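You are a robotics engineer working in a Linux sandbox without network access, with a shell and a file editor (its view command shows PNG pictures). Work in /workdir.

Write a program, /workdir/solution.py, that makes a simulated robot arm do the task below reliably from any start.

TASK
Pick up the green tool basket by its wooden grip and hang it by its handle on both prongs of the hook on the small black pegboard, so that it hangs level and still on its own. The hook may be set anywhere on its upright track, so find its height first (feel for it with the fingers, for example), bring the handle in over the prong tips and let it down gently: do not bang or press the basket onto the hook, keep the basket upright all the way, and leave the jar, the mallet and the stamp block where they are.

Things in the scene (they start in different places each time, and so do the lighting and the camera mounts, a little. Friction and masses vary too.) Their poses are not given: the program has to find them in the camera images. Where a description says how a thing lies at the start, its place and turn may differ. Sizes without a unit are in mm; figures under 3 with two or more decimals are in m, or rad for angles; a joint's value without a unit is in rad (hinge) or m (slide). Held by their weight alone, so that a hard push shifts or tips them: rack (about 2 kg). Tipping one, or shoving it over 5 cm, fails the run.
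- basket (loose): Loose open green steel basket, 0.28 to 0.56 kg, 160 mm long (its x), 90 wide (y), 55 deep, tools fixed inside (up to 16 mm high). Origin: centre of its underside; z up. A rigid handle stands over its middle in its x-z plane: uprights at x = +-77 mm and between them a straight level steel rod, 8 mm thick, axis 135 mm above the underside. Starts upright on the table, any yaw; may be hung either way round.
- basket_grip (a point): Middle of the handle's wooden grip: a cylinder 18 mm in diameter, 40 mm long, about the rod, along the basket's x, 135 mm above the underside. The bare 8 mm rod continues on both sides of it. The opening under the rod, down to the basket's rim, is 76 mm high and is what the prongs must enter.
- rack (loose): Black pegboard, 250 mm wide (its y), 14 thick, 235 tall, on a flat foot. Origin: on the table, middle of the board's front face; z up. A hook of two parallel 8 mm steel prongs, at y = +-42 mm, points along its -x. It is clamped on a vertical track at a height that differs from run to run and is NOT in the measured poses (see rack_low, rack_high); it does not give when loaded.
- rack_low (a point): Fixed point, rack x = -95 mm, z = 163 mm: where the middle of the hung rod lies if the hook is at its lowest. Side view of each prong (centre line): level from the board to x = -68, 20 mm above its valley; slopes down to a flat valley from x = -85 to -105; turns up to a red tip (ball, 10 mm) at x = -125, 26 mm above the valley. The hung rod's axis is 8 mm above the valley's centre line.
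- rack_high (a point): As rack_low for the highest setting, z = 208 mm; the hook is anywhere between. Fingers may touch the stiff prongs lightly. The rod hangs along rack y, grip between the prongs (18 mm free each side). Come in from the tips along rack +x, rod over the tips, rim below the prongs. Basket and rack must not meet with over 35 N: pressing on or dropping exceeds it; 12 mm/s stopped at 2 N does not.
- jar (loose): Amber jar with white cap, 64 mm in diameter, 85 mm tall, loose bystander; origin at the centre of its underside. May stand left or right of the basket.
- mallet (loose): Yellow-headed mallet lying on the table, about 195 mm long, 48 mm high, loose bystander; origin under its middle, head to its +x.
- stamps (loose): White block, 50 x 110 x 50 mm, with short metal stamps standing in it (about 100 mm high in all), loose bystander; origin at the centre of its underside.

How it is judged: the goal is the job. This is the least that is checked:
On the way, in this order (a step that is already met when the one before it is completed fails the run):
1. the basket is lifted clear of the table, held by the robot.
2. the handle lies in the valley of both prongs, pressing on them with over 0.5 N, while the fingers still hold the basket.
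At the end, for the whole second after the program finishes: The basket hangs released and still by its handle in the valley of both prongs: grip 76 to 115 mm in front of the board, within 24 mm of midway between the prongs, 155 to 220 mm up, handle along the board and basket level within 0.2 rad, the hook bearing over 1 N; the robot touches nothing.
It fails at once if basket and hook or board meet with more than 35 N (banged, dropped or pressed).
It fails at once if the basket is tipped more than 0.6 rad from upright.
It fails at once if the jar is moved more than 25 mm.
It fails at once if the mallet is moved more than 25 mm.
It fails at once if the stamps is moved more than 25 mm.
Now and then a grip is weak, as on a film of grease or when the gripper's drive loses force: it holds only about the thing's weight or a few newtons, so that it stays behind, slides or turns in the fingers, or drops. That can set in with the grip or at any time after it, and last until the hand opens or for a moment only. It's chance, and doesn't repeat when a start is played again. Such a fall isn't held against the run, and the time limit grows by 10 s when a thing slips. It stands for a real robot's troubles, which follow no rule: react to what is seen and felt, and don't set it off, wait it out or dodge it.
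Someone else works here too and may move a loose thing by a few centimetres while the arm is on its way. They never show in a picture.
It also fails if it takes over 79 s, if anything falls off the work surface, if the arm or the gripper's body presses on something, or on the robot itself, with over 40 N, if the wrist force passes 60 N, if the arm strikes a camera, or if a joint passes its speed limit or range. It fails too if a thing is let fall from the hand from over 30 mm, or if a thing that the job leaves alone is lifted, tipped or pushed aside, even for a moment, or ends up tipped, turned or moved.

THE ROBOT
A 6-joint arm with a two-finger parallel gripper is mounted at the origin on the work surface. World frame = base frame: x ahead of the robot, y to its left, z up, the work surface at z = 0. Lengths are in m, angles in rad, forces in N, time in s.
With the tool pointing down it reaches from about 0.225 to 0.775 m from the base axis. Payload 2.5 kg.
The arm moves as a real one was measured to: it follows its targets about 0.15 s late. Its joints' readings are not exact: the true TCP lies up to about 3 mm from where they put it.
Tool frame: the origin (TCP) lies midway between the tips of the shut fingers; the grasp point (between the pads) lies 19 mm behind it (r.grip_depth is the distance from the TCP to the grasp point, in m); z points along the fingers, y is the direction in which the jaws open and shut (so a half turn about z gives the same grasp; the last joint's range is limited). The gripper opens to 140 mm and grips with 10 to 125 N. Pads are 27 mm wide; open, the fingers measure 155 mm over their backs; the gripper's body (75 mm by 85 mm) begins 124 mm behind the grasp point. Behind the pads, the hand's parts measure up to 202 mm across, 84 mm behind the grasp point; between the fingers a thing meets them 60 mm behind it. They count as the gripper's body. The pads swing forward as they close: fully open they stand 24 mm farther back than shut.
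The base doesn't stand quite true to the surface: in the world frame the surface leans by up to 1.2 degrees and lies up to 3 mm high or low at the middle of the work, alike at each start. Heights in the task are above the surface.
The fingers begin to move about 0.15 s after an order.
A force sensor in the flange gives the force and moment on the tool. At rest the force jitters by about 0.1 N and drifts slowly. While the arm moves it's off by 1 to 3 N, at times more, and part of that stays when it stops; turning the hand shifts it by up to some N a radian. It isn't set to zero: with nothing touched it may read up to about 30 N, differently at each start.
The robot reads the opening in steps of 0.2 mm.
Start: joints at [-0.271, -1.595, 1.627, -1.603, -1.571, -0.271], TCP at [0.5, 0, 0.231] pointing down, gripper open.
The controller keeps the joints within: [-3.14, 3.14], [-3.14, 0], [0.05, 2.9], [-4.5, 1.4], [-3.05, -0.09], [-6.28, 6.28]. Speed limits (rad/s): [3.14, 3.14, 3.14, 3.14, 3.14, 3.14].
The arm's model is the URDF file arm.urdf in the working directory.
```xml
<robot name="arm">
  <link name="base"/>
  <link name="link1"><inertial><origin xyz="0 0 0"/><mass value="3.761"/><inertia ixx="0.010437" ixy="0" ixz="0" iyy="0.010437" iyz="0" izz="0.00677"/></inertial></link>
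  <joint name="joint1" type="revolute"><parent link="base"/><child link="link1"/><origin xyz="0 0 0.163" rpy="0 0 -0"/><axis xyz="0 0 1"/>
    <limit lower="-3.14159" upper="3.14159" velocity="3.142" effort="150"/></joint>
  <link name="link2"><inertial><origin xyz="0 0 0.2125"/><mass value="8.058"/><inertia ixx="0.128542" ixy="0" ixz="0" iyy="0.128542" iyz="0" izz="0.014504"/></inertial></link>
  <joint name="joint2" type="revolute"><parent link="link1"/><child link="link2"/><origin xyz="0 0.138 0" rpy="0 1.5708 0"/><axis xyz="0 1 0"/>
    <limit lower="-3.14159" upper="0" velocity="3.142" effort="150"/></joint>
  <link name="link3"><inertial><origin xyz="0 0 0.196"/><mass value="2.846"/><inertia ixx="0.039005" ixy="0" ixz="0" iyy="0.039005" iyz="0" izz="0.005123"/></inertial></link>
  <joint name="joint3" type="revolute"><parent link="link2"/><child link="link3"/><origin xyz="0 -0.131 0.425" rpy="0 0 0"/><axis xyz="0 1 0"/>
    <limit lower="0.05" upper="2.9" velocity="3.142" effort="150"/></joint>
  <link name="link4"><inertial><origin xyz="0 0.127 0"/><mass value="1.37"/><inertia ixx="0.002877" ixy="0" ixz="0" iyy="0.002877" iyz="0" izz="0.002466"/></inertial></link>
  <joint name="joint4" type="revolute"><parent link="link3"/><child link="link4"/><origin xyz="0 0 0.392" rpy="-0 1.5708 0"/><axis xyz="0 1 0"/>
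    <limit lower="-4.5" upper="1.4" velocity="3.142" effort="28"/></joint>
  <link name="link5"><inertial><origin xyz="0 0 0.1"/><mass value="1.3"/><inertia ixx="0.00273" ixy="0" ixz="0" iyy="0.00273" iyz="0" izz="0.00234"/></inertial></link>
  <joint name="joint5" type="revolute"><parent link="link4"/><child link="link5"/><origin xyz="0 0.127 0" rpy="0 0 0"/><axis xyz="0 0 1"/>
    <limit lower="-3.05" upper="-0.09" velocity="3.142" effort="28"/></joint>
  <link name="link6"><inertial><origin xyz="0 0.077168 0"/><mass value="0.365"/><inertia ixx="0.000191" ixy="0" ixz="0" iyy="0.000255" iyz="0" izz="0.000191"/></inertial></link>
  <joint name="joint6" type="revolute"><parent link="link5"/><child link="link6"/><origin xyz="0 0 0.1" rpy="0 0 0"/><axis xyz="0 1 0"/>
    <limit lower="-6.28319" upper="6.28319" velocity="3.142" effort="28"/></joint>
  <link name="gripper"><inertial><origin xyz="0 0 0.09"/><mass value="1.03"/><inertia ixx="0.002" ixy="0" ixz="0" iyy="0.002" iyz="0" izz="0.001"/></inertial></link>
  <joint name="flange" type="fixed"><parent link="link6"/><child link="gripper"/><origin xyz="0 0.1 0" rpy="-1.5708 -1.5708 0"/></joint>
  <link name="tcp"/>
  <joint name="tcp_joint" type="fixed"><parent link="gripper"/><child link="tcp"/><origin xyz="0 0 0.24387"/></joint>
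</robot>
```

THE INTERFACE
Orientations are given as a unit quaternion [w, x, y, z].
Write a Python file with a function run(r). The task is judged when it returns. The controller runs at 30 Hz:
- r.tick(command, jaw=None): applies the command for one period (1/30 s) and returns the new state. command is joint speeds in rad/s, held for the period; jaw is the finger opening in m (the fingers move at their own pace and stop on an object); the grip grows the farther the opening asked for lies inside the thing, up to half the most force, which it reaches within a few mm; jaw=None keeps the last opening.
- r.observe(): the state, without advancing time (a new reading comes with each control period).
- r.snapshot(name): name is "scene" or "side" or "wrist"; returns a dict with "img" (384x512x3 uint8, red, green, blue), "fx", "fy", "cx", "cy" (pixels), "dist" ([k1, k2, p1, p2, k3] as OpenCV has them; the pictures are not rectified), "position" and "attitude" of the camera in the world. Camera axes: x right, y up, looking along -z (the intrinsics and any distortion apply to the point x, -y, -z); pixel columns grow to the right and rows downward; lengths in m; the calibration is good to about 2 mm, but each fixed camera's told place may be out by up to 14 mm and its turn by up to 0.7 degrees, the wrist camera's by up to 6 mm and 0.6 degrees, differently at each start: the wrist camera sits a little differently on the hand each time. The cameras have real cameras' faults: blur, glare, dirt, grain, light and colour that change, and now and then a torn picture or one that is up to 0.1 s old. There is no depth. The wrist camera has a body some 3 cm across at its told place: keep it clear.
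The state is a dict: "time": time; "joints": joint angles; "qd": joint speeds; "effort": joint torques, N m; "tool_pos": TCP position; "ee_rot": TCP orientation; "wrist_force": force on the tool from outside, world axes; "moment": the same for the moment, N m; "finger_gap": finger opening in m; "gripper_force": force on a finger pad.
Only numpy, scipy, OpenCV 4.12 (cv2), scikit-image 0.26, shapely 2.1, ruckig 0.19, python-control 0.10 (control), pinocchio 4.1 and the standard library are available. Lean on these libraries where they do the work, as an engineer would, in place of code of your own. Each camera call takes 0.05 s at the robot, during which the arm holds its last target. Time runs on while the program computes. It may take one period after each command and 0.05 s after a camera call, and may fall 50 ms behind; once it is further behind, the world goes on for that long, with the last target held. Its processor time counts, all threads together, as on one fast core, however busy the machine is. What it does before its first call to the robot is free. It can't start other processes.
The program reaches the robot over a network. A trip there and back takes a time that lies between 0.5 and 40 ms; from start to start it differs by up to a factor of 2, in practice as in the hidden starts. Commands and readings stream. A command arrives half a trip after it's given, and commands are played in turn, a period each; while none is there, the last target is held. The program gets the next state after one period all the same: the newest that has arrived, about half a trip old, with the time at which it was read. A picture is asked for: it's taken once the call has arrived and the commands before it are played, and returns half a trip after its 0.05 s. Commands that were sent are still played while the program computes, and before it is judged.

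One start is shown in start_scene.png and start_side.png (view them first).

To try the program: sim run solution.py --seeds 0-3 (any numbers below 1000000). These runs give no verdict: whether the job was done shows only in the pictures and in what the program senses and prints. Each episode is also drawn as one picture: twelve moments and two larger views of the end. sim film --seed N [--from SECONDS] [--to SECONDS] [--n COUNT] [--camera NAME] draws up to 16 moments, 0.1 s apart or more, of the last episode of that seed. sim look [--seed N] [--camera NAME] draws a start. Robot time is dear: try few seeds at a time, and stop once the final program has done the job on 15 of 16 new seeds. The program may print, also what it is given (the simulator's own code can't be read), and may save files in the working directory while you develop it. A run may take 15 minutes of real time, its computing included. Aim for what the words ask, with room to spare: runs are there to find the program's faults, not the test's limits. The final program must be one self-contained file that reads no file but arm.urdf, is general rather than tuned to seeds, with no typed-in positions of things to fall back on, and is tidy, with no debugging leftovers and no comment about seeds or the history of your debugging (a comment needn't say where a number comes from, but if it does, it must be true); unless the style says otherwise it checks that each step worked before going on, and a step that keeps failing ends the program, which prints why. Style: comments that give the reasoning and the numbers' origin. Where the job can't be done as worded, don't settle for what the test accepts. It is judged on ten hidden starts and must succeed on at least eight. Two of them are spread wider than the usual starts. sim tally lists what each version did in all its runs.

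View /workdir/start_scene.png

View /workdir/start_side.png

```bash
cd /workdir; ls -la; sim --help; sim run --help; sim look --help; sim film --help; nproc; python3 -V
```

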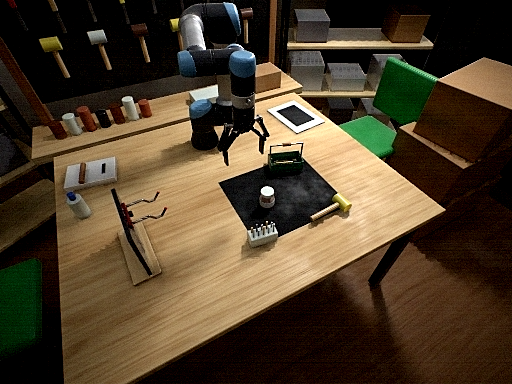

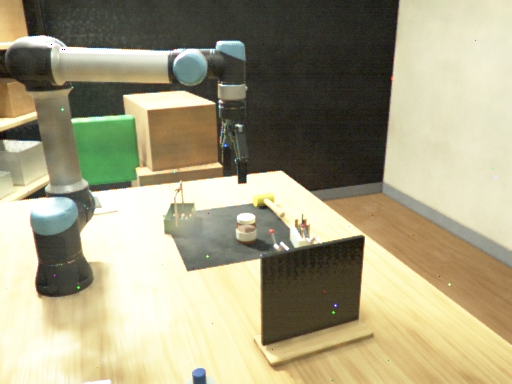

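```text
total 612
drwxr-xr-x  3 agent agent   4096 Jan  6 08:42 .
drwxr-xr-x 23 root  root    4096 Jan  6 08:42 ..
-rw-r--r--  1 agent agent   2854 Jan  1  1970 arm.urdf
drwxr-xr-x  2 agent agent   4096 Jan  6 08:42 pics
-rw-r--r--  1 agent agent 338275 Jan  1  1970 start_scene.png
-rw-r--r--  1 agent agent 269764 Jan  1  1970 start_side.png
usage: sim [-h] {run,look,film,tally} ...

positional arguments:
  {run,look,film,tally}

options:
  -h, --help            show this help message and exit
usage: sim run [-h] [--seeds SEEDS] [--film] program

positional arguments:
  program

options:
  -h, --help     show this help message and exit
  --seeds SEEDS
  --film
usage: sim look [-h] [--seed SEED] [--camera CAMERA]

options:
  -h, --help       show this help message and exit
  --seed SEED
  --camera CAMERA
usage: sim film [-h] [--seed SEED] [--from START] [--to STOP] [--n N]
                [--camera CAMERA]

options:
  -h, --help       show this help message and exit
  --seed SEED
  --from START
  --to STOP
  --n N
  --camera CAMERA
4
Python 3.13.15
```

```bash
cd /workdir; cat arm.urdf | head -5; ls pics; for s in 1 2 3; do sim look --seed $s; done; sim look --seed 1 --camera wrist; ls pics; sim tally
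```

```text
<robot name="arm">
  <link name="base"/>
  <link name="link1"><inertial><origin xyz="0 0 0"/><mass value="3.761"/><inertia ixx="0.010437" ixy="0" ixz="0" iyy="0.010437" iyz="0" izz="0.00677"/></inertial></link>
  <joint name="joint1" type="revolute"><parent link="base"/><child link="link1"/><origin xyz="0 0 0.163" rpy="0 0 -0"/><axis xyz="0 0 1"/>
    <limit lower="-3.14159" upper="3.14159" velocity="3.142" effort="150"/></joint>
picture: /workdir/pics/look_1.png
picture: /workdir/pics/look_2.png
picture: /workdir/pics/look_3.png
picture: /workdir/pics/look_4.png
look_1.png
look_2.png
look_3.png
look_4.png
no runs yet
```

View /workdir/pics/look_1.png

View /workdir/pics/look_2.png

View /workdir/pics/look_3.png

View /workdir/pics/look_4.png

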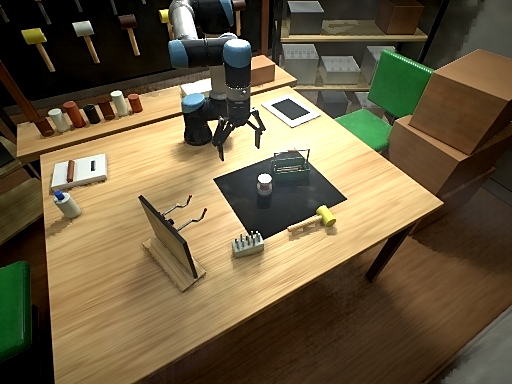

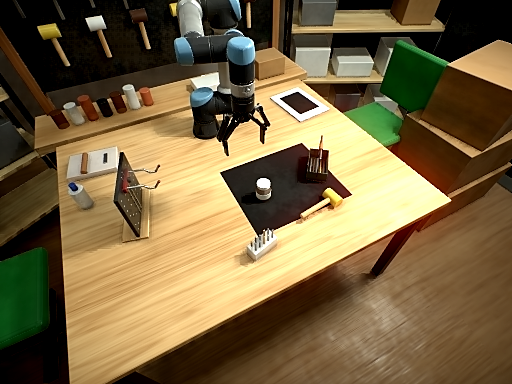

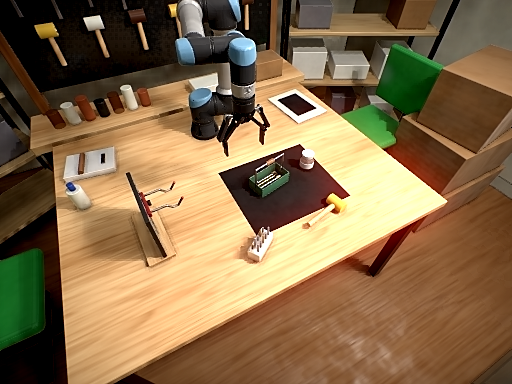

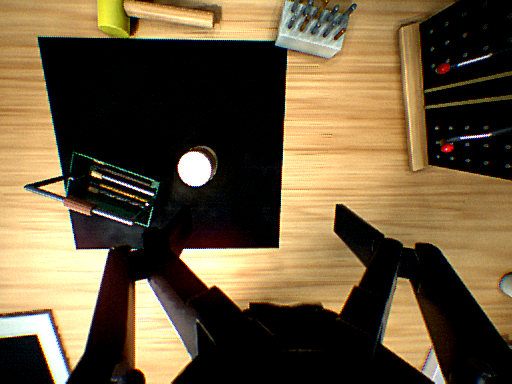

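```bash
cd /workdir; mkdir -p data dev; cat > dev/snap.py <<'E'
import numpy as np, pickle, time, os
def run(r):
    s=r.observe(); out={'s':s}
    for n in ('scene','side','wrist'):
        out[n]=r.snapshot(n)
        print(n,{k:np.round(v,4).tolist() for k,v in out[n].items() if k!='img'})
    print(s, r.grip_depth, [a for a in dir(r) if a[0]!='_'])
    k=len(os.listdir('/workdir/data'))
    pickle.dump(out,open(f'/workdir/data/start_{time.time():.3f}.pkl','wb'))
E
sim run dev/snap.py --seeds 0-3; ls data pics
```

```text
seed 0: ran (1.45 s)
  peaks (forces smoothed over 0.04 s; joint_speed as a share of its limit): {'wrist_N': 0.02, 'joint_speed': 0.0}
  printed:
    scene {'fx': 278.9333, 'fy': 278.9333, 'cx': 255.7667, 'cy': 191.7667, 'dist': [0.0, 0.0, 0.0, 0.0, 0.0], 'position': [1.2179, -0.3413, 0.948], 'attitude': [0.7984, 0.3081, 0.1726, 0.4877]}
    side {'fx': 484.0533, 'fy': 484.0533, 'cx': 268.94, 'cy': 202.9133, 'dist': [-0.0024, 0.0, 0.0, 0.0, 0.0], 'position': [0.1401, -1.3393, 0.6473], 'attitude': [0.8059, 0.5666, -0.098, -0.1409]}
    wrist {'fx': 214.24, 'fy': 229.536, 'cx': 246.348, 'cy': 183.852, 'dist': [0.0, 0.0, 0.0, 0.0, 0.0], 'position': [0.5761, 0.0209, 0.4556], 'attitude': [-0.7022, 0.0806, -0.0802, 0.7029]}
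    {'time': 0.0, 'joints': array([-0.271296, -1.5945  ,  1.6272  , -1.6035  , -1.5708  , -0.271308]), 'qd': array([ 1.55751204e-03, -8.47439262e-04, -2.64871328e-03, -2.30831693e-03,
           -2.37295963e-03,  2.25374781e-05]), 'effort': array([-4.88935230e-01, -2.24687564e+01, -2.37026597e+01, -2.64277564e+00,
           -4.31824139e-02,  2.68023656e-03]), 'tool_pos': array([5.00008455e-01, 6.58224662e-06, 2.31198861e-01]), 'ee_rot': array([2.26160861e-06, 1.00000000e+00, 5.99999663e-06, 1.27724092e-06]), 'wrist_force': array([  9.49427728,  18.33810684, -30.72207587]), 'moment': array([ 0.34124827, -0.25081059, -0.04331126]), 'gripper_force': 0.0, 'finger_gap': 0.13999999999999999} 0.0188 ['MotionError', 'grip_depth', 'observe', 'snapshot', 'tick']
seed 1: ran (1.45 s)
  peaks (forces smoothed over 0.04 s; joint_speed as a share of its limit): {'wrist_N': 0.02, 'joint_speed': 0.0}
  printed:
    scene {'fx': 278.9333, 'fy': 278.9333, 'cx': 255.7667, 'cy': 191.7667, 'dist': [0.0, 0.0, 0.0, 0.0, 0.0], 'position': [1.2243, -0.3595, 0.9016], 'attitude': [0.8005, 0.3225, 0.1729, 0.4746]}
    side {'fx': 484.0533, 'fy': 484.0533, 'cx': 268.94, 'cy': 202.9133, 'dist': [-0.0024, 0.0, 0.0, 0.0, 0.0], 'position': [0.1399, -1.3261, 0.6629], 'attitude': [0.8073, 0.562, -0.0889, -0.1565]}
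    wrist {'fx': 214.24, 'fy': 229.536, 'cx': 246.348, 'cy': 183.852, 'dist': [0.0, 0.0, 0.0, 0.0, 0.0], 'position': [0.5761, 0.0209, 0.4556], 'attitude': [-0.7022, 0.0806, -0.0802, 0.7029]}
    {'time': 0.0, 'joints': array([-0.271296, -1.5945  ,  1.6272  , -1.6035  , -1.5708  , -0.271296]), 'qd': array([-0.00050921,  0.00060945, -0.00220792, -0.00118885,  0.00337808,
            0.00263026]), 'effort': array([-4.87456324e-01, -2.24776993e+01, -2.36992844e+01, -2.64176285e+00,
           -3.56462405e-02,  6.30315060e-03]), 'tool_pos': array([5.00008455e-01, 6.58224662e-06, 2.31198861e-01]), 'ee_rot': array([ 2.26160095e-06,  1.00000000e+00, -3.37364510e-12,  1.27725449e-06]), 'wrist_force': array([  2.75574177, -17.4180081 ,  -7.92036936]), 'moment': array([-0.04480948,  0.11835356, -0.26256017]), 'gripper_force': 0.0, 'finger_gap': 0.13999999999999999} 0.0188 ['MotionError', 'grip_depth', 'observe', 'snapshot', 'tick']
seed 2: ran (1.45 s)
  peaks (forces smoothed over 0.04 s; joint_speed as a share of its limit): {'wrist_N': 0.02, 'joint_speed': 0.0}
  printed:
    scene {'fx': 278.9333, 'fy': 278.9333, 'cx': 255.7667, 'cy': 191.7667, 'dist': [0.0, 0.0, 0.0, 0.0, 0.0], 'position': [1.2347, -0.3283, 0.9261], 'attitude': [0.7973, 0.3031, 0.1801, 0.4899]}
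    side {'fx': 484.0533, 'fy': 484.0533, 'cx': 268.94, 'cy': 202.9133, 'dist': [-0.0024, 0.0, 0.0, 0.0, 0.0], 'position': [0.1383, -1.3177, 0.6862], 'attitude': [0.8117, 0.5564, -0.1049, -0.1436]}
    wrist {'fx': 214.24, 'fy': 229.536, 'cx': 246.348, 'cy': 183.852, 'dist': [0.0, 0.0, 0.0, 0.0, 0.0], 'position': [0.5761, 0.0209, 0.4556], 'attitude': [-0.7022, 0.0806, -0.0802, 0.7029]}
    {'time': 0.0, 'joints': array([-0.271296, -1.5945  ,  1.6272  , -1.6035  , -1.5708  , -0.271296]), 'qd': array([-8.81903687e-04, -1.25650663e-03,  2.24472436e-03,  1.38428285e-05,
            1.92994180e-03, -2.17503078e-03]), 'effort': array([-4.88910730e-01, -2.24837108e+01, -2.37029263e+01, -2.64291160e+00,
           -4.25635930e-02, -4.96025873e-03]), 'tool_pos': array([5.00008455e-01, 6.58224662e-06, 2.31198861e-01]), 'ee_rot': array([ 2.26160095e-06,  1.00000000e+00, -3.37364510e-12,  1.27725449e-06]), 'wrist_force': array([ -0.70905699,  -6.6901654 , -26.34775802]), 'moment': array([ 0.45597636, -0.03983083, -0.00085738]), 'gripper_force': 0.0, 'finger_gap': 0.13999999999999999} 0.0188 ['MotionError', 'grip_depth', 'observe', 'snapshot', 'tick']
seed 3: ran (1.45 s)
  peaks (forces smoothed over 0.04 s; joint_speed as a share of its limit): {'wrist_N': 0.02, 'joint_speed': 0.0}
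  printed:
    scene {'fx': 278.9333, 'fy': 278.9333, 'cx': 255.7667, 'cy': 191.7667, 'dist': [0.0, 0.0, 0.0, 0.0, 0.0], 'position': [1.2366, -0.3419, 0.9277], 'attitude': [0.7987, 0.3032, 0.1775, 0.4885]}
    side {'fx': 484.0533, 'fy': 484.0533, 'cx': 268.94, 'cy': 202.9133, 'dist': [-0.0024, 0.0, 0.0, 0.0, 0.0], 'position': [0.1195, -1.3079, 0.6523], 'attitude': [0.8076, 0.5621, -0.1065, -0.1435]}
    wrist {'fx': 214.24, 'fy': 229.536, 'cx': 246.348, 'cy': 183.852, 'dist': [0.0, 0.0, 0.0, 0.0, 0.0], 'position': [0.5761, 0.0209, 0.4556], 'attitude': [-0.7022, 0.0806, -0.0802, 0.7029]}
    {'time': 0.0, 'joints': array([-0.271296, -1.5945  ,  1.6272  , -1.6035  , -1.5708  , -0.271296]), 'qd': array([-0.00137409,  0.00157587,  0.00067127,  0.00060876, -0.00047138,
           -0.00147319]), 'effort': array([-4.94618704e-01, -2.24938108e+01, -2.37044627e+01, -2.63526042e+00,
           -3.93453867e-02, -1.02570484e-03]), 'tool_pos': array([5.00008455e-01, 6.58224662e-06, 2.31198861e-01]), 'ee_rot': array([ 2.26160095e-06,  1.00000000e+00, -3.37364510e-12,  1.27725449e-06]), 'wrist_force': array([ 8.63615614, -0.06006654,  0.75701048]), 'moment': array([-0.00904209, -0.11567723,  0.01928656]), 'gripper_force': 0.0, 'finger_gap': 0.13999999999999999} 0.0188 ['MotionError', 'grip_depth', 'observe', 'snapshot', 'tick']
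4 run
data:
start_1799225034.497.pkl
start_1799225034.592.pkl
start_1799225034.799.pkl
start_1799225035.704.pkl

pics:
look_1.png
look_2.png
look_3.png
look_4.png
```

```bash
cd /workdir; mkdir -p looks; time (for s in $(seq 0 23); do for c in wrist scene; do p=$(sim look --seed $s --camera $c | sed 's/picture: //'); mv $p looks/${c}_$s.png; done; done); python3 -c "
import cv2,numpy as np
for c in ('wrist','scene'):
  for k in (0,1):
    im=[cv2.imread(f'looks/{c}_{s}.png') for s in range(12*k,12*k+12)]
    cv2.imwrite(f'pics/m_{c}{k}.png',np.vstack([np.hstack(im[i*4:i*4+4]) for i in range(3)]))
"
```

```text

real	1m19.075s
user	0m2.156s
sys	0m0.732s
```

View /workdir/pics/m_wrist0.png

View /workdir/pics/m_wrist1.png

View /workdir/pics/m_scene1.png

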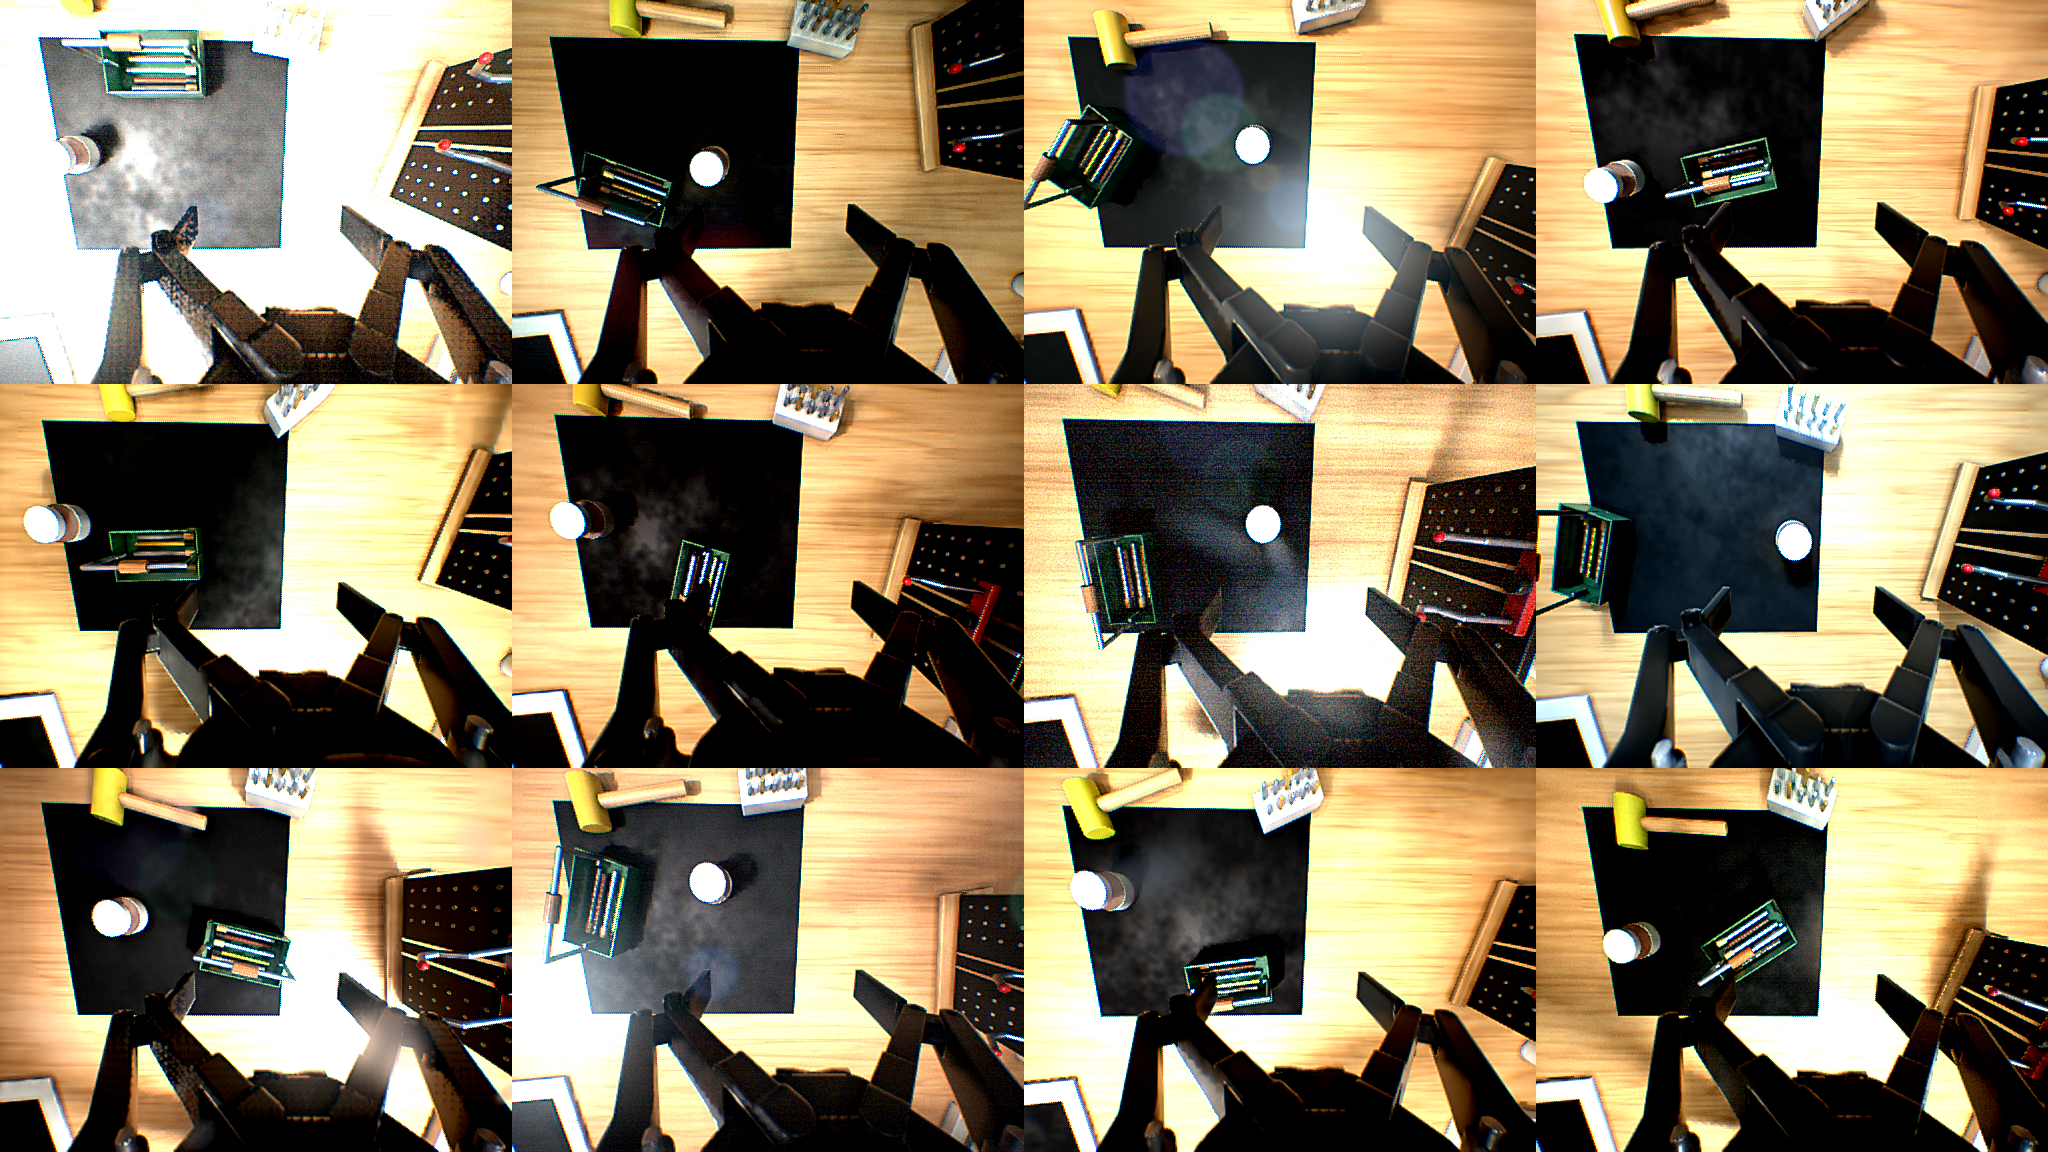

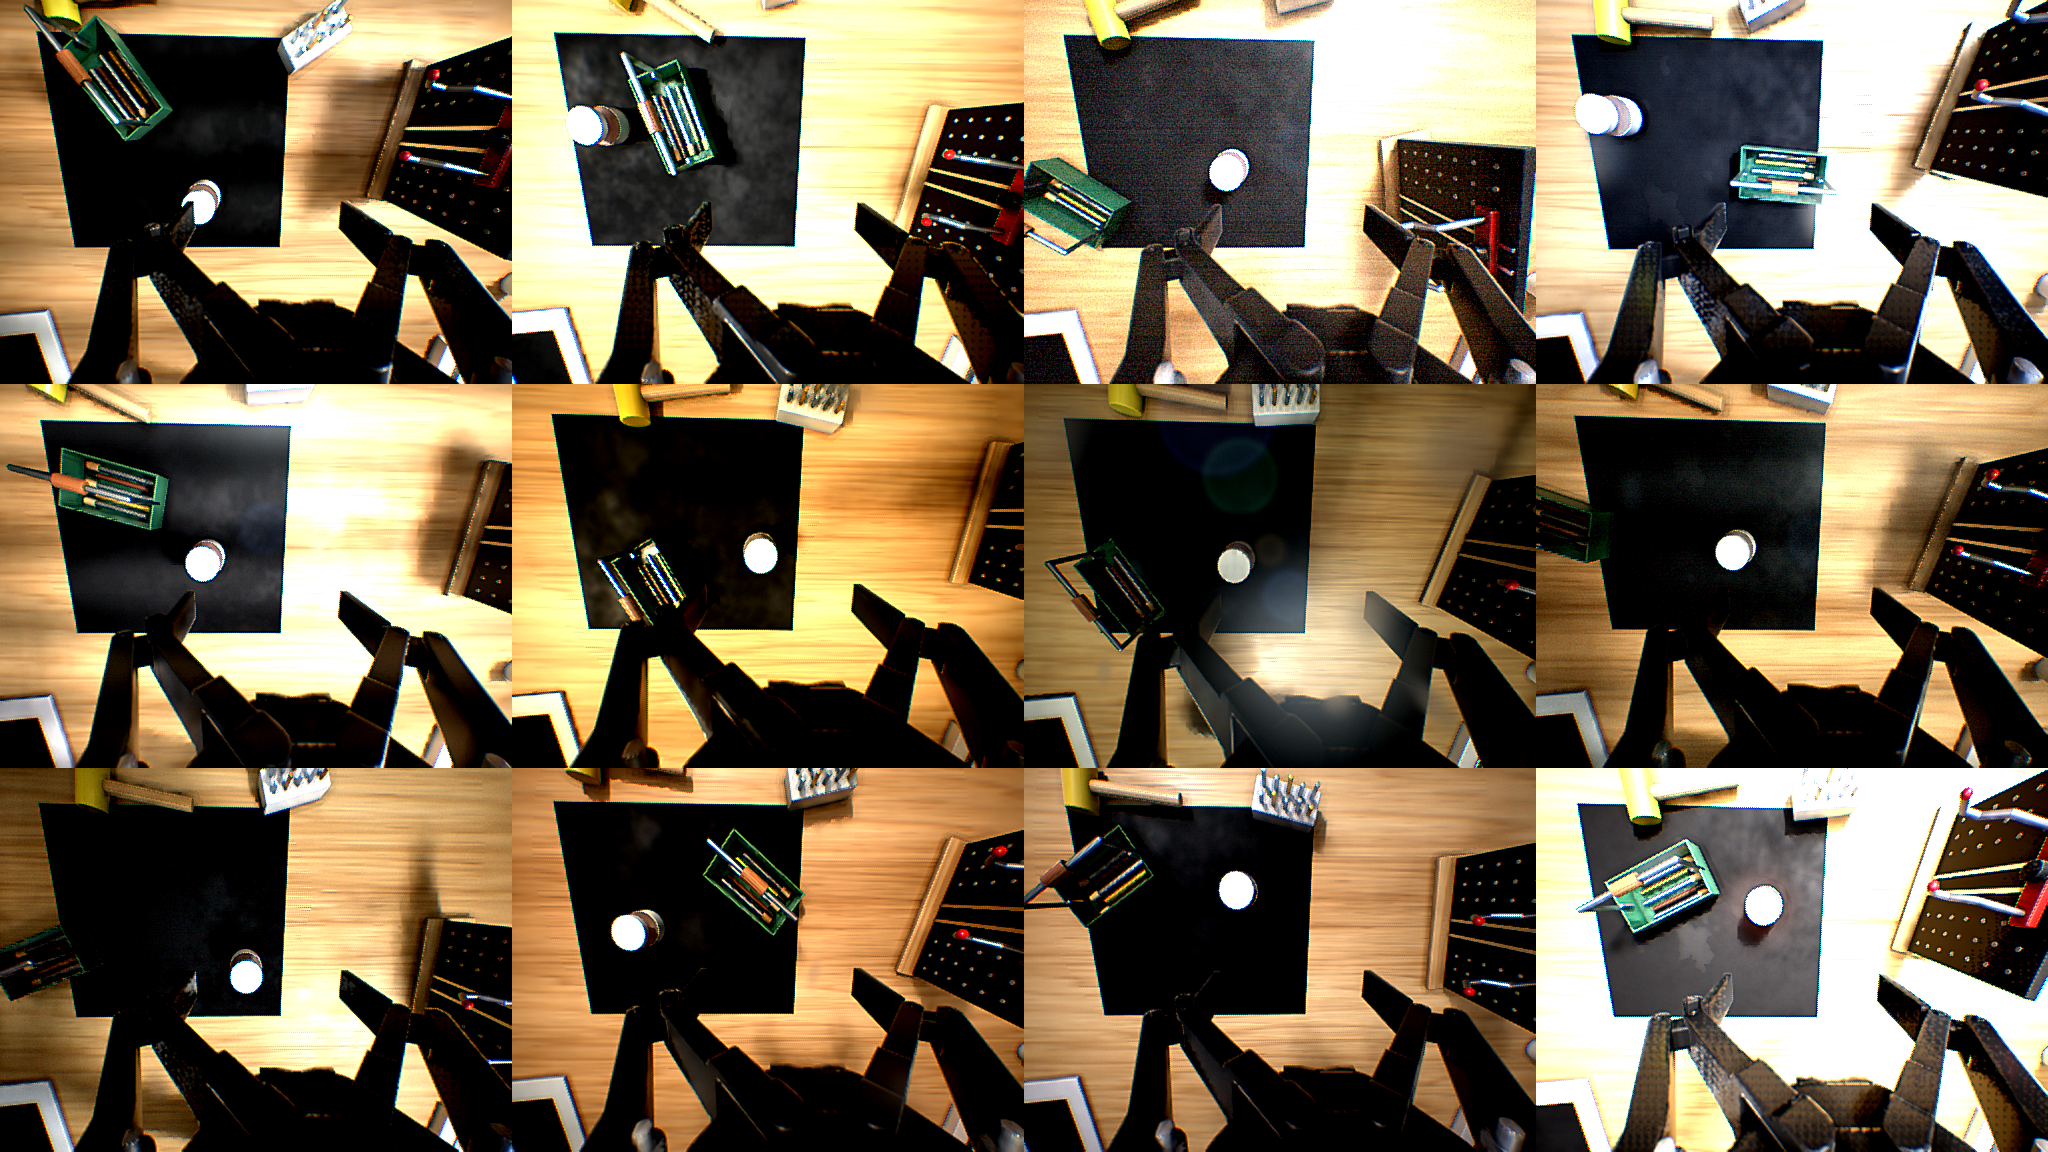

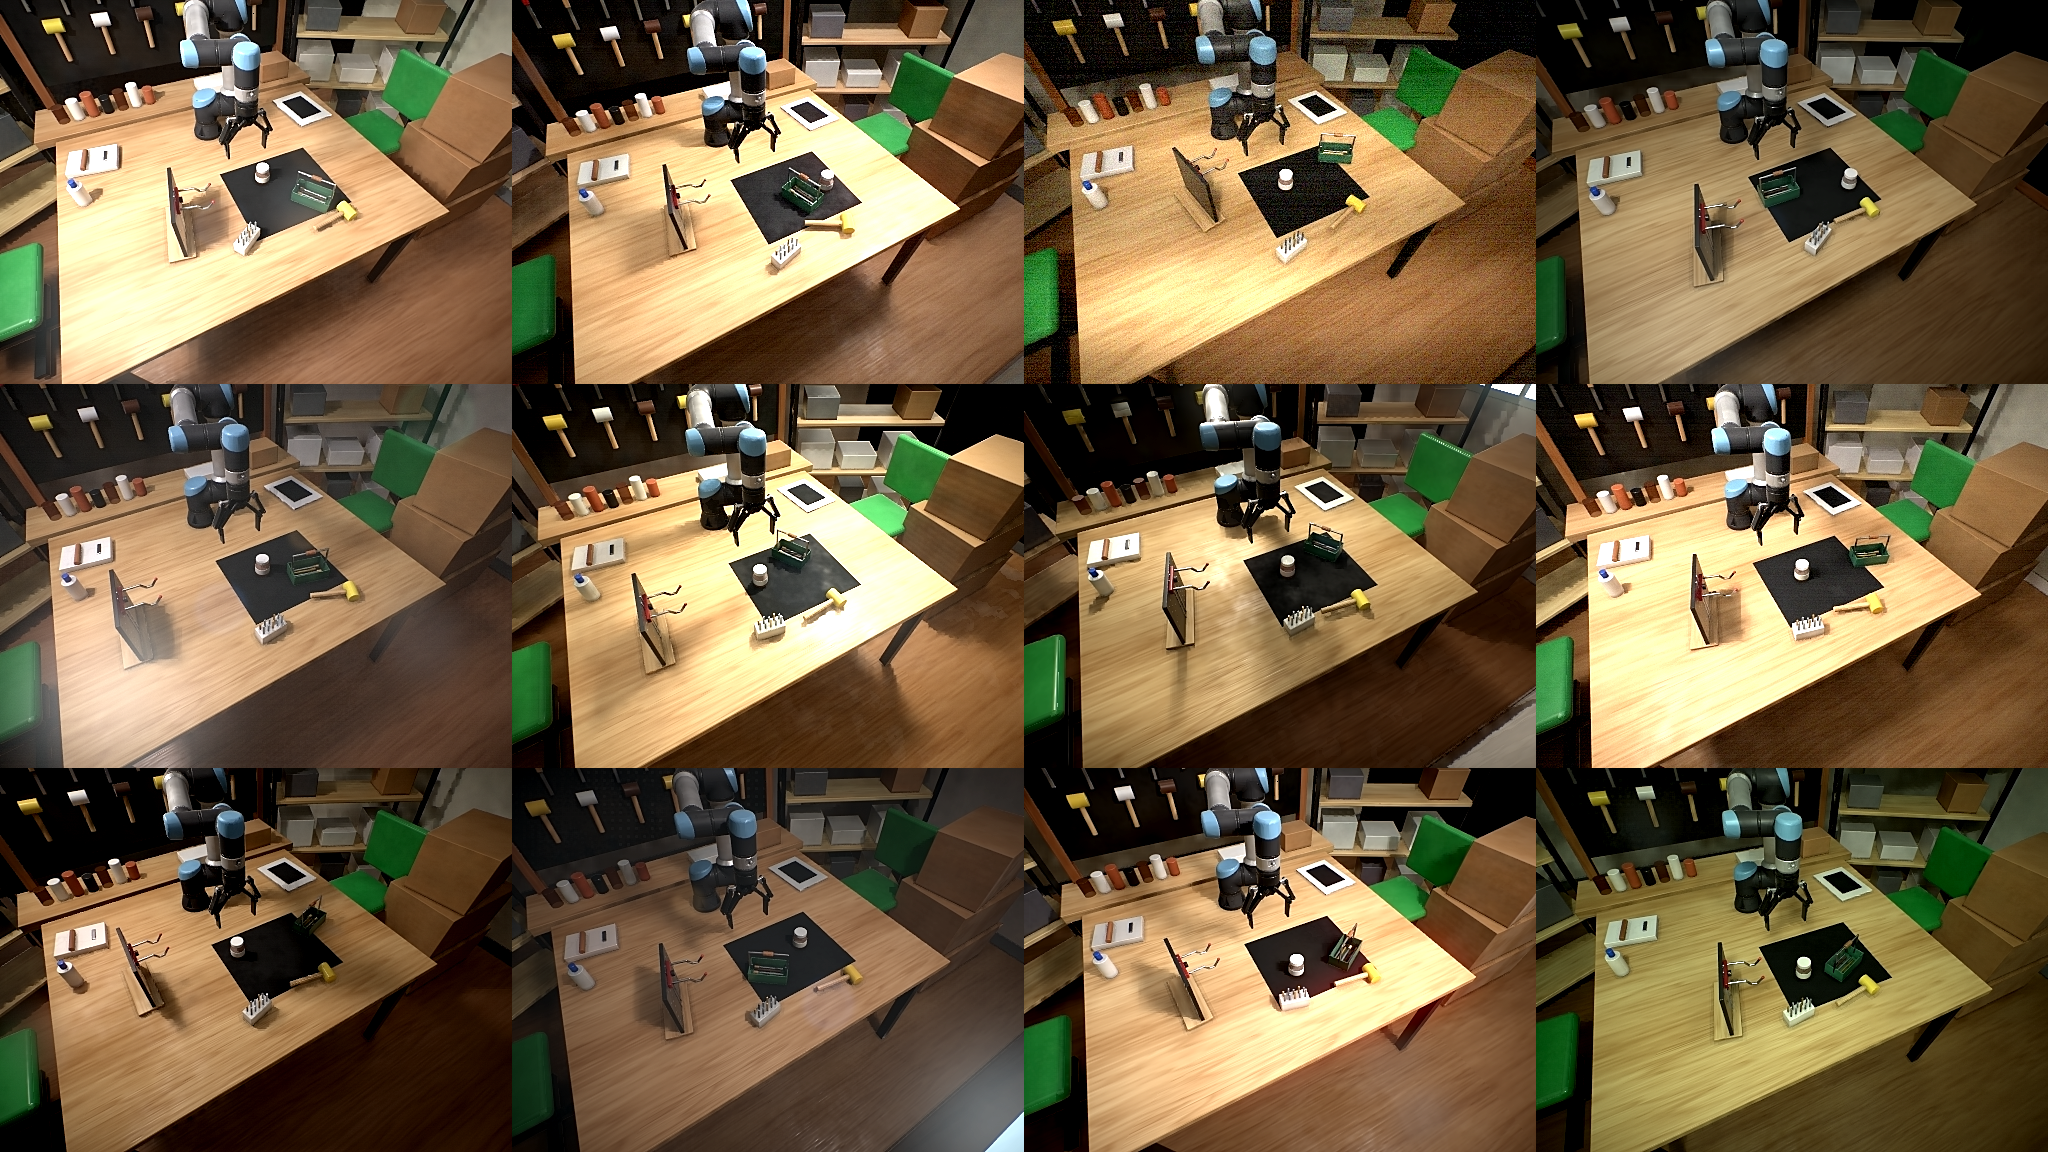

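```bash
cd /workdir; cat > dev/survey.py <<'E'
import numpy as np, pickle, time, os
import pinocchio as pin
from ruckig import Ruckig, InputParameter, Trajectory, Synchronization
from scipy.spatial.transform import Rotation as Rot
DT=1/30
M=pin.buildModelFromUrdf('arm.urdf'); D=M.createData(); TCP=M.getFrameId('tcp')
def Rd(yaw): return Rot.from_euler('z',yaw).as_matrix()@np.diag([1.,-1,-1])
def ik(q,p,R):
    q=q.copy()
    for _ in range(6):
        J=pin.computeFrameJacobian(M,D,q,TCP,pin.LOCAL_WORLD_ALIGNED); pin.framesForwardKinematics(M,D,q); T=D.oMf[TCP]
        e=np.r_[p-T.translation,pin.log3(R@T.rotation.T)]
        if abs(e).max()<1e-6:break
        q+=np.linalg.solve(J,e)
    return q
def run(r):
    s=r.observe(); q=s['joints'].copy(); x=np.r_[s['tool_pos'],0.]; log=[]; views=[]
    def tick(qn,jaw=None):
        nonlocal q
        s=r.tick((qn-q)/DT,jaw); q=qn; log.append((s,q.copy())); return s
    def move(g,jaw=None):
        nonlocal x
        i=InputParameter(4); i.current_position=list(x); i.target_position=list(g)
        i.max_velocity=[.45]*3+[1.8]; i.max_acceleration=[1.2]*3+[4]; i.max_jerk=[8]*3+[25]; i.synchronization=Synchronization.Phase
        T=Trajectory(4); Ruckig(4).calculate(i,T)
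        for t in np.arange(DT,T.duration+DT,DT):
            x=np.array(T.at_time(min(t,T.duration))[0]); tick(ik(q,x[:3],Rd(x[3])),jaw)
        for _ in range(12): s=tick(q)
        v=r.snapshot('wrist'); v['s']=r.observe(); views.append(v)
        print(round(s['time'],2),np.round(s['tool_pos']-x[:3],4),np.round(s['wrist_force'],2),np.round(s['moment'],3))
    fixed=[r.snapshot('scene'),r.snapshot('side')]
    move([.43,.18,.38,0],0.06)
    move([.45,.28,.25,0])
    move([.52,.12,.26,0])
    move([.43,-.15,.38,0])
    move([.42,-.25,.30,0])
    move([.62,-.25,.30,np.pi*.95])
    pickle.dump(dict(views=views,log=log,fixed=fixed),open(f'/workdir/data/sv_{time.time():.3f}.pkl','wb'))
E
for s in 0 2 6 14 18 20; do sim run dev/survey.py --seeds $s; mv data/sv_1?????*.pkl data/survey_$s.pkl; done; ls data pics
```

```text
seed 0: ran (11.01 s)
  peaks (forces smoothed over 0.04 s; joint_speed as a share of its limit): {'wrist_N': 2.23, 'joint_speed': 0.53}
  printed:
    1.47 [ 0. -0. -0.] [  9.58  18.37 -30.83] [ 0.338 -0.261 -0.042]
    2.75 [-0. -0.  0.] [  9.15  18.2  -30.69] [ 0.344 -0.252 -0.044]
    4.1 [-0.  0. -0.] [  8.93  18.75 -30.84] [ 0.365 -0.232 -0.029]
    5.68 [ 0.  0. -0.] [  9.77  18.66 -30.76] [ 0.341 -0.259 -0.041]
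    6.9 [0. 0. 0.] [  8.92  18.82 -30.28] [ 0.363 -0.233 -0.04 ]
    9.66 [-0. -0.  0.] [  5.74   5.68 -31.04] [ 0.473 -0.337  0.029]
seed 0 drawn, picture: /workdir/pics/film_5_0.png
1 run
seed 2: ran (11.01 s)
  peaks (forces smoothed over 0.04 s; joint_speed as a share of its limit): {'wrist_N': 2.24, 'joint_speed': 0.53}
  printed:
    1.47 [ 0. -0. -0.] [ -0.1   -6.97 -26.2 ] [ 0.46  -0.043  0.012]
    2.75 [-0. -0.  0.] [ -0.43  -6.94 -26.29] [ 0.457 -0.044 -0.008]
    4.11 [-0.  0. -0.] [ -0.67  -6.11 -26.03] [ 0.446 -0.045  0.   ]
    5.69 [ 0.  0. -0.] [ -0.69  -6.2  -26.3 ] [ 0.454 -0.034 -0.004]
    6.91 [-0.  0.  0.] [ -0.37  -6.45 -26.21] [ 0.436 -0.043  0.013]
    9.66 [-0. -0.  0.] [ -3.68  -5.5  -25.91] [-0.359  0.068  0.036]
seed 2 drawn, picture: /workdir/pics/film_6_2.png
1 run
seed 6: ran (11.01 s)
  peaks (forces smoothed over 0.04 s; joint_speed as a share of its limit): {'wrist_N': 2.24, 'joint_speed': 0.53}
  printed:
    1.47 [ 0. -0. -0.] [-10.22  24.02   2.89] [ 0.627  0.35  -0.811]
    2.75 [-0. -0.  0.] [-9.58 24.18  3.32] [ 0.628  0.349 -0.807]
    4.1 [-0.  0. -0.] [-9.99 24.94  2.06] [ 0.673  0.354 -0.828]
    5.69 [ 0.  0. -0.] [-9.92 24.64  3.32] [ 0.641  0.345 -0.811]
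    6.91 [0. 0. 0.] [-9.85 24.67  2.74] [ 0.651  0.344 -0.819]
    9.66 [-0. -0.  0.] [-13.35  17.25   2.59] [0.576 0.328 0.776]
seed 6 drawn, picture: /workdir/pics/film_7_6.png
1 run
seed 14: ran (11.01 s)
  peaks (forces smoothed over 0.04 s; joint_speed as a share of its limit): {'wrist_N': 2.24, 'joint_speed': 0.53}
  printed:
    1.47 [ 0. -0. -0.] [11.67  9.04 -5.36] [-0.186  0.07  -0.289]
    2.75 [-0. -0.  0.] [11.95  8.61 -4.86] [-0.164  0.076 -0.278]
    4.1 [-0.  0. -0.] [11.74 10.2  -4.84] [-0.185  0.075 -0.264]
    5.69 [ 0.  0. -0.] [12.    9.19 -5.85] [-0.194  0.067 -0.285]
    6.91 [-0.  0.  0.] [11.85  9.55 -5.27] [-0.188  0.07  -0.277]
    9.66 [-0. -0.  0.] [11.65  9.9  -4.88] [0.005 0.112 0.264]
seed 14 drawn, picture: /workdir/pics/film_8_14.png
1 run
seed 18: ran (11.01 s)
  peaks (forces smoothed over 0.04 s; joint_speed as a share of its limit): {'wrist_N': 2.24, 'joint_speed': 0.53}
  printed:
    1.47 [ 0. -0. -0.] [-10.23 -17.77   0.7 ] [-0.003  0.039  0.658]
    2.75 [-0. -0.  0.] [-10.67 -17.33   1.84] [0.021 0.051 0.664]
    4.1 [-0.  0. -0.] [-10.15 -16.92   1.4 ] [0.008 0.047 0.65 ]
    5.69 [ 0.  0. -0.] [ -9.94 -17.02   1.33] [-0.007  0.035  0.649]
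    6.91 [-0.  0.  0.] [ -9.96 -16.58   1.81] [0.001 0.058 0.646]
    9.66 [-0. -0.  0.] [ -6.54 -19.79   1.61] [-0.087 -0.025 -0.549]
seed 18 drawn, picture: /workdir/pics/film_9_18.png
1 run
seed 20: ran (11.01 s)
  peaks (forces smoothed over 0.04 s; joint_speed as a share of its limit): {'wrist_N': 2.24, 'joint_speed': 0.53}
  printed:
    1.47 [ 0. -0. -0.] [20.34 -4.6   4.46] [-0.136 -0.185  0.442]
    2.75 [-0. -0.  0.] [20.09 -4.29  4.32] [-0.137 -0.177  0.445]
    4.1 [-0.  0. -0.] [19.61 -4.3   4.09] [-0.138 -0.181  0.439]
    5.68 [ 0.  0. -0.] [20.54 -3.81  4.34] [-0.119 -0.187  0.442]
    6.91 [-0.  0.  0.] [20.69 -4.11  4.37] [-0.13  -0.188  0.442]
    9.66 [-0. -0.  0.] [ 21.56 -13.69   4.16] [-0.069 -0.271 -0.557]
seed 20 drawn, picture: /workdir/pics/film_10_20.png
1 run
data:
start_1799225034.497.pkl
start_1799225034.592.pkl
start_1799225034.799.pkl
start_1799225035.704.pkl
survey_0.pkl
survey_14.pkl
survey_18.pkl
survey_2.pkl
survey_20.pkl
survey_6.pkl

pics:
film_10_20.png
film_5_0.png
film_6_2.png
film_7_6.png
film_8_14.png
film_9_18.png
look_1.png
look_2.png
look_3.png
look_4.png
m_scene0.png
m_scene1.png
m_wrist0.png
m_wrist1.png
```

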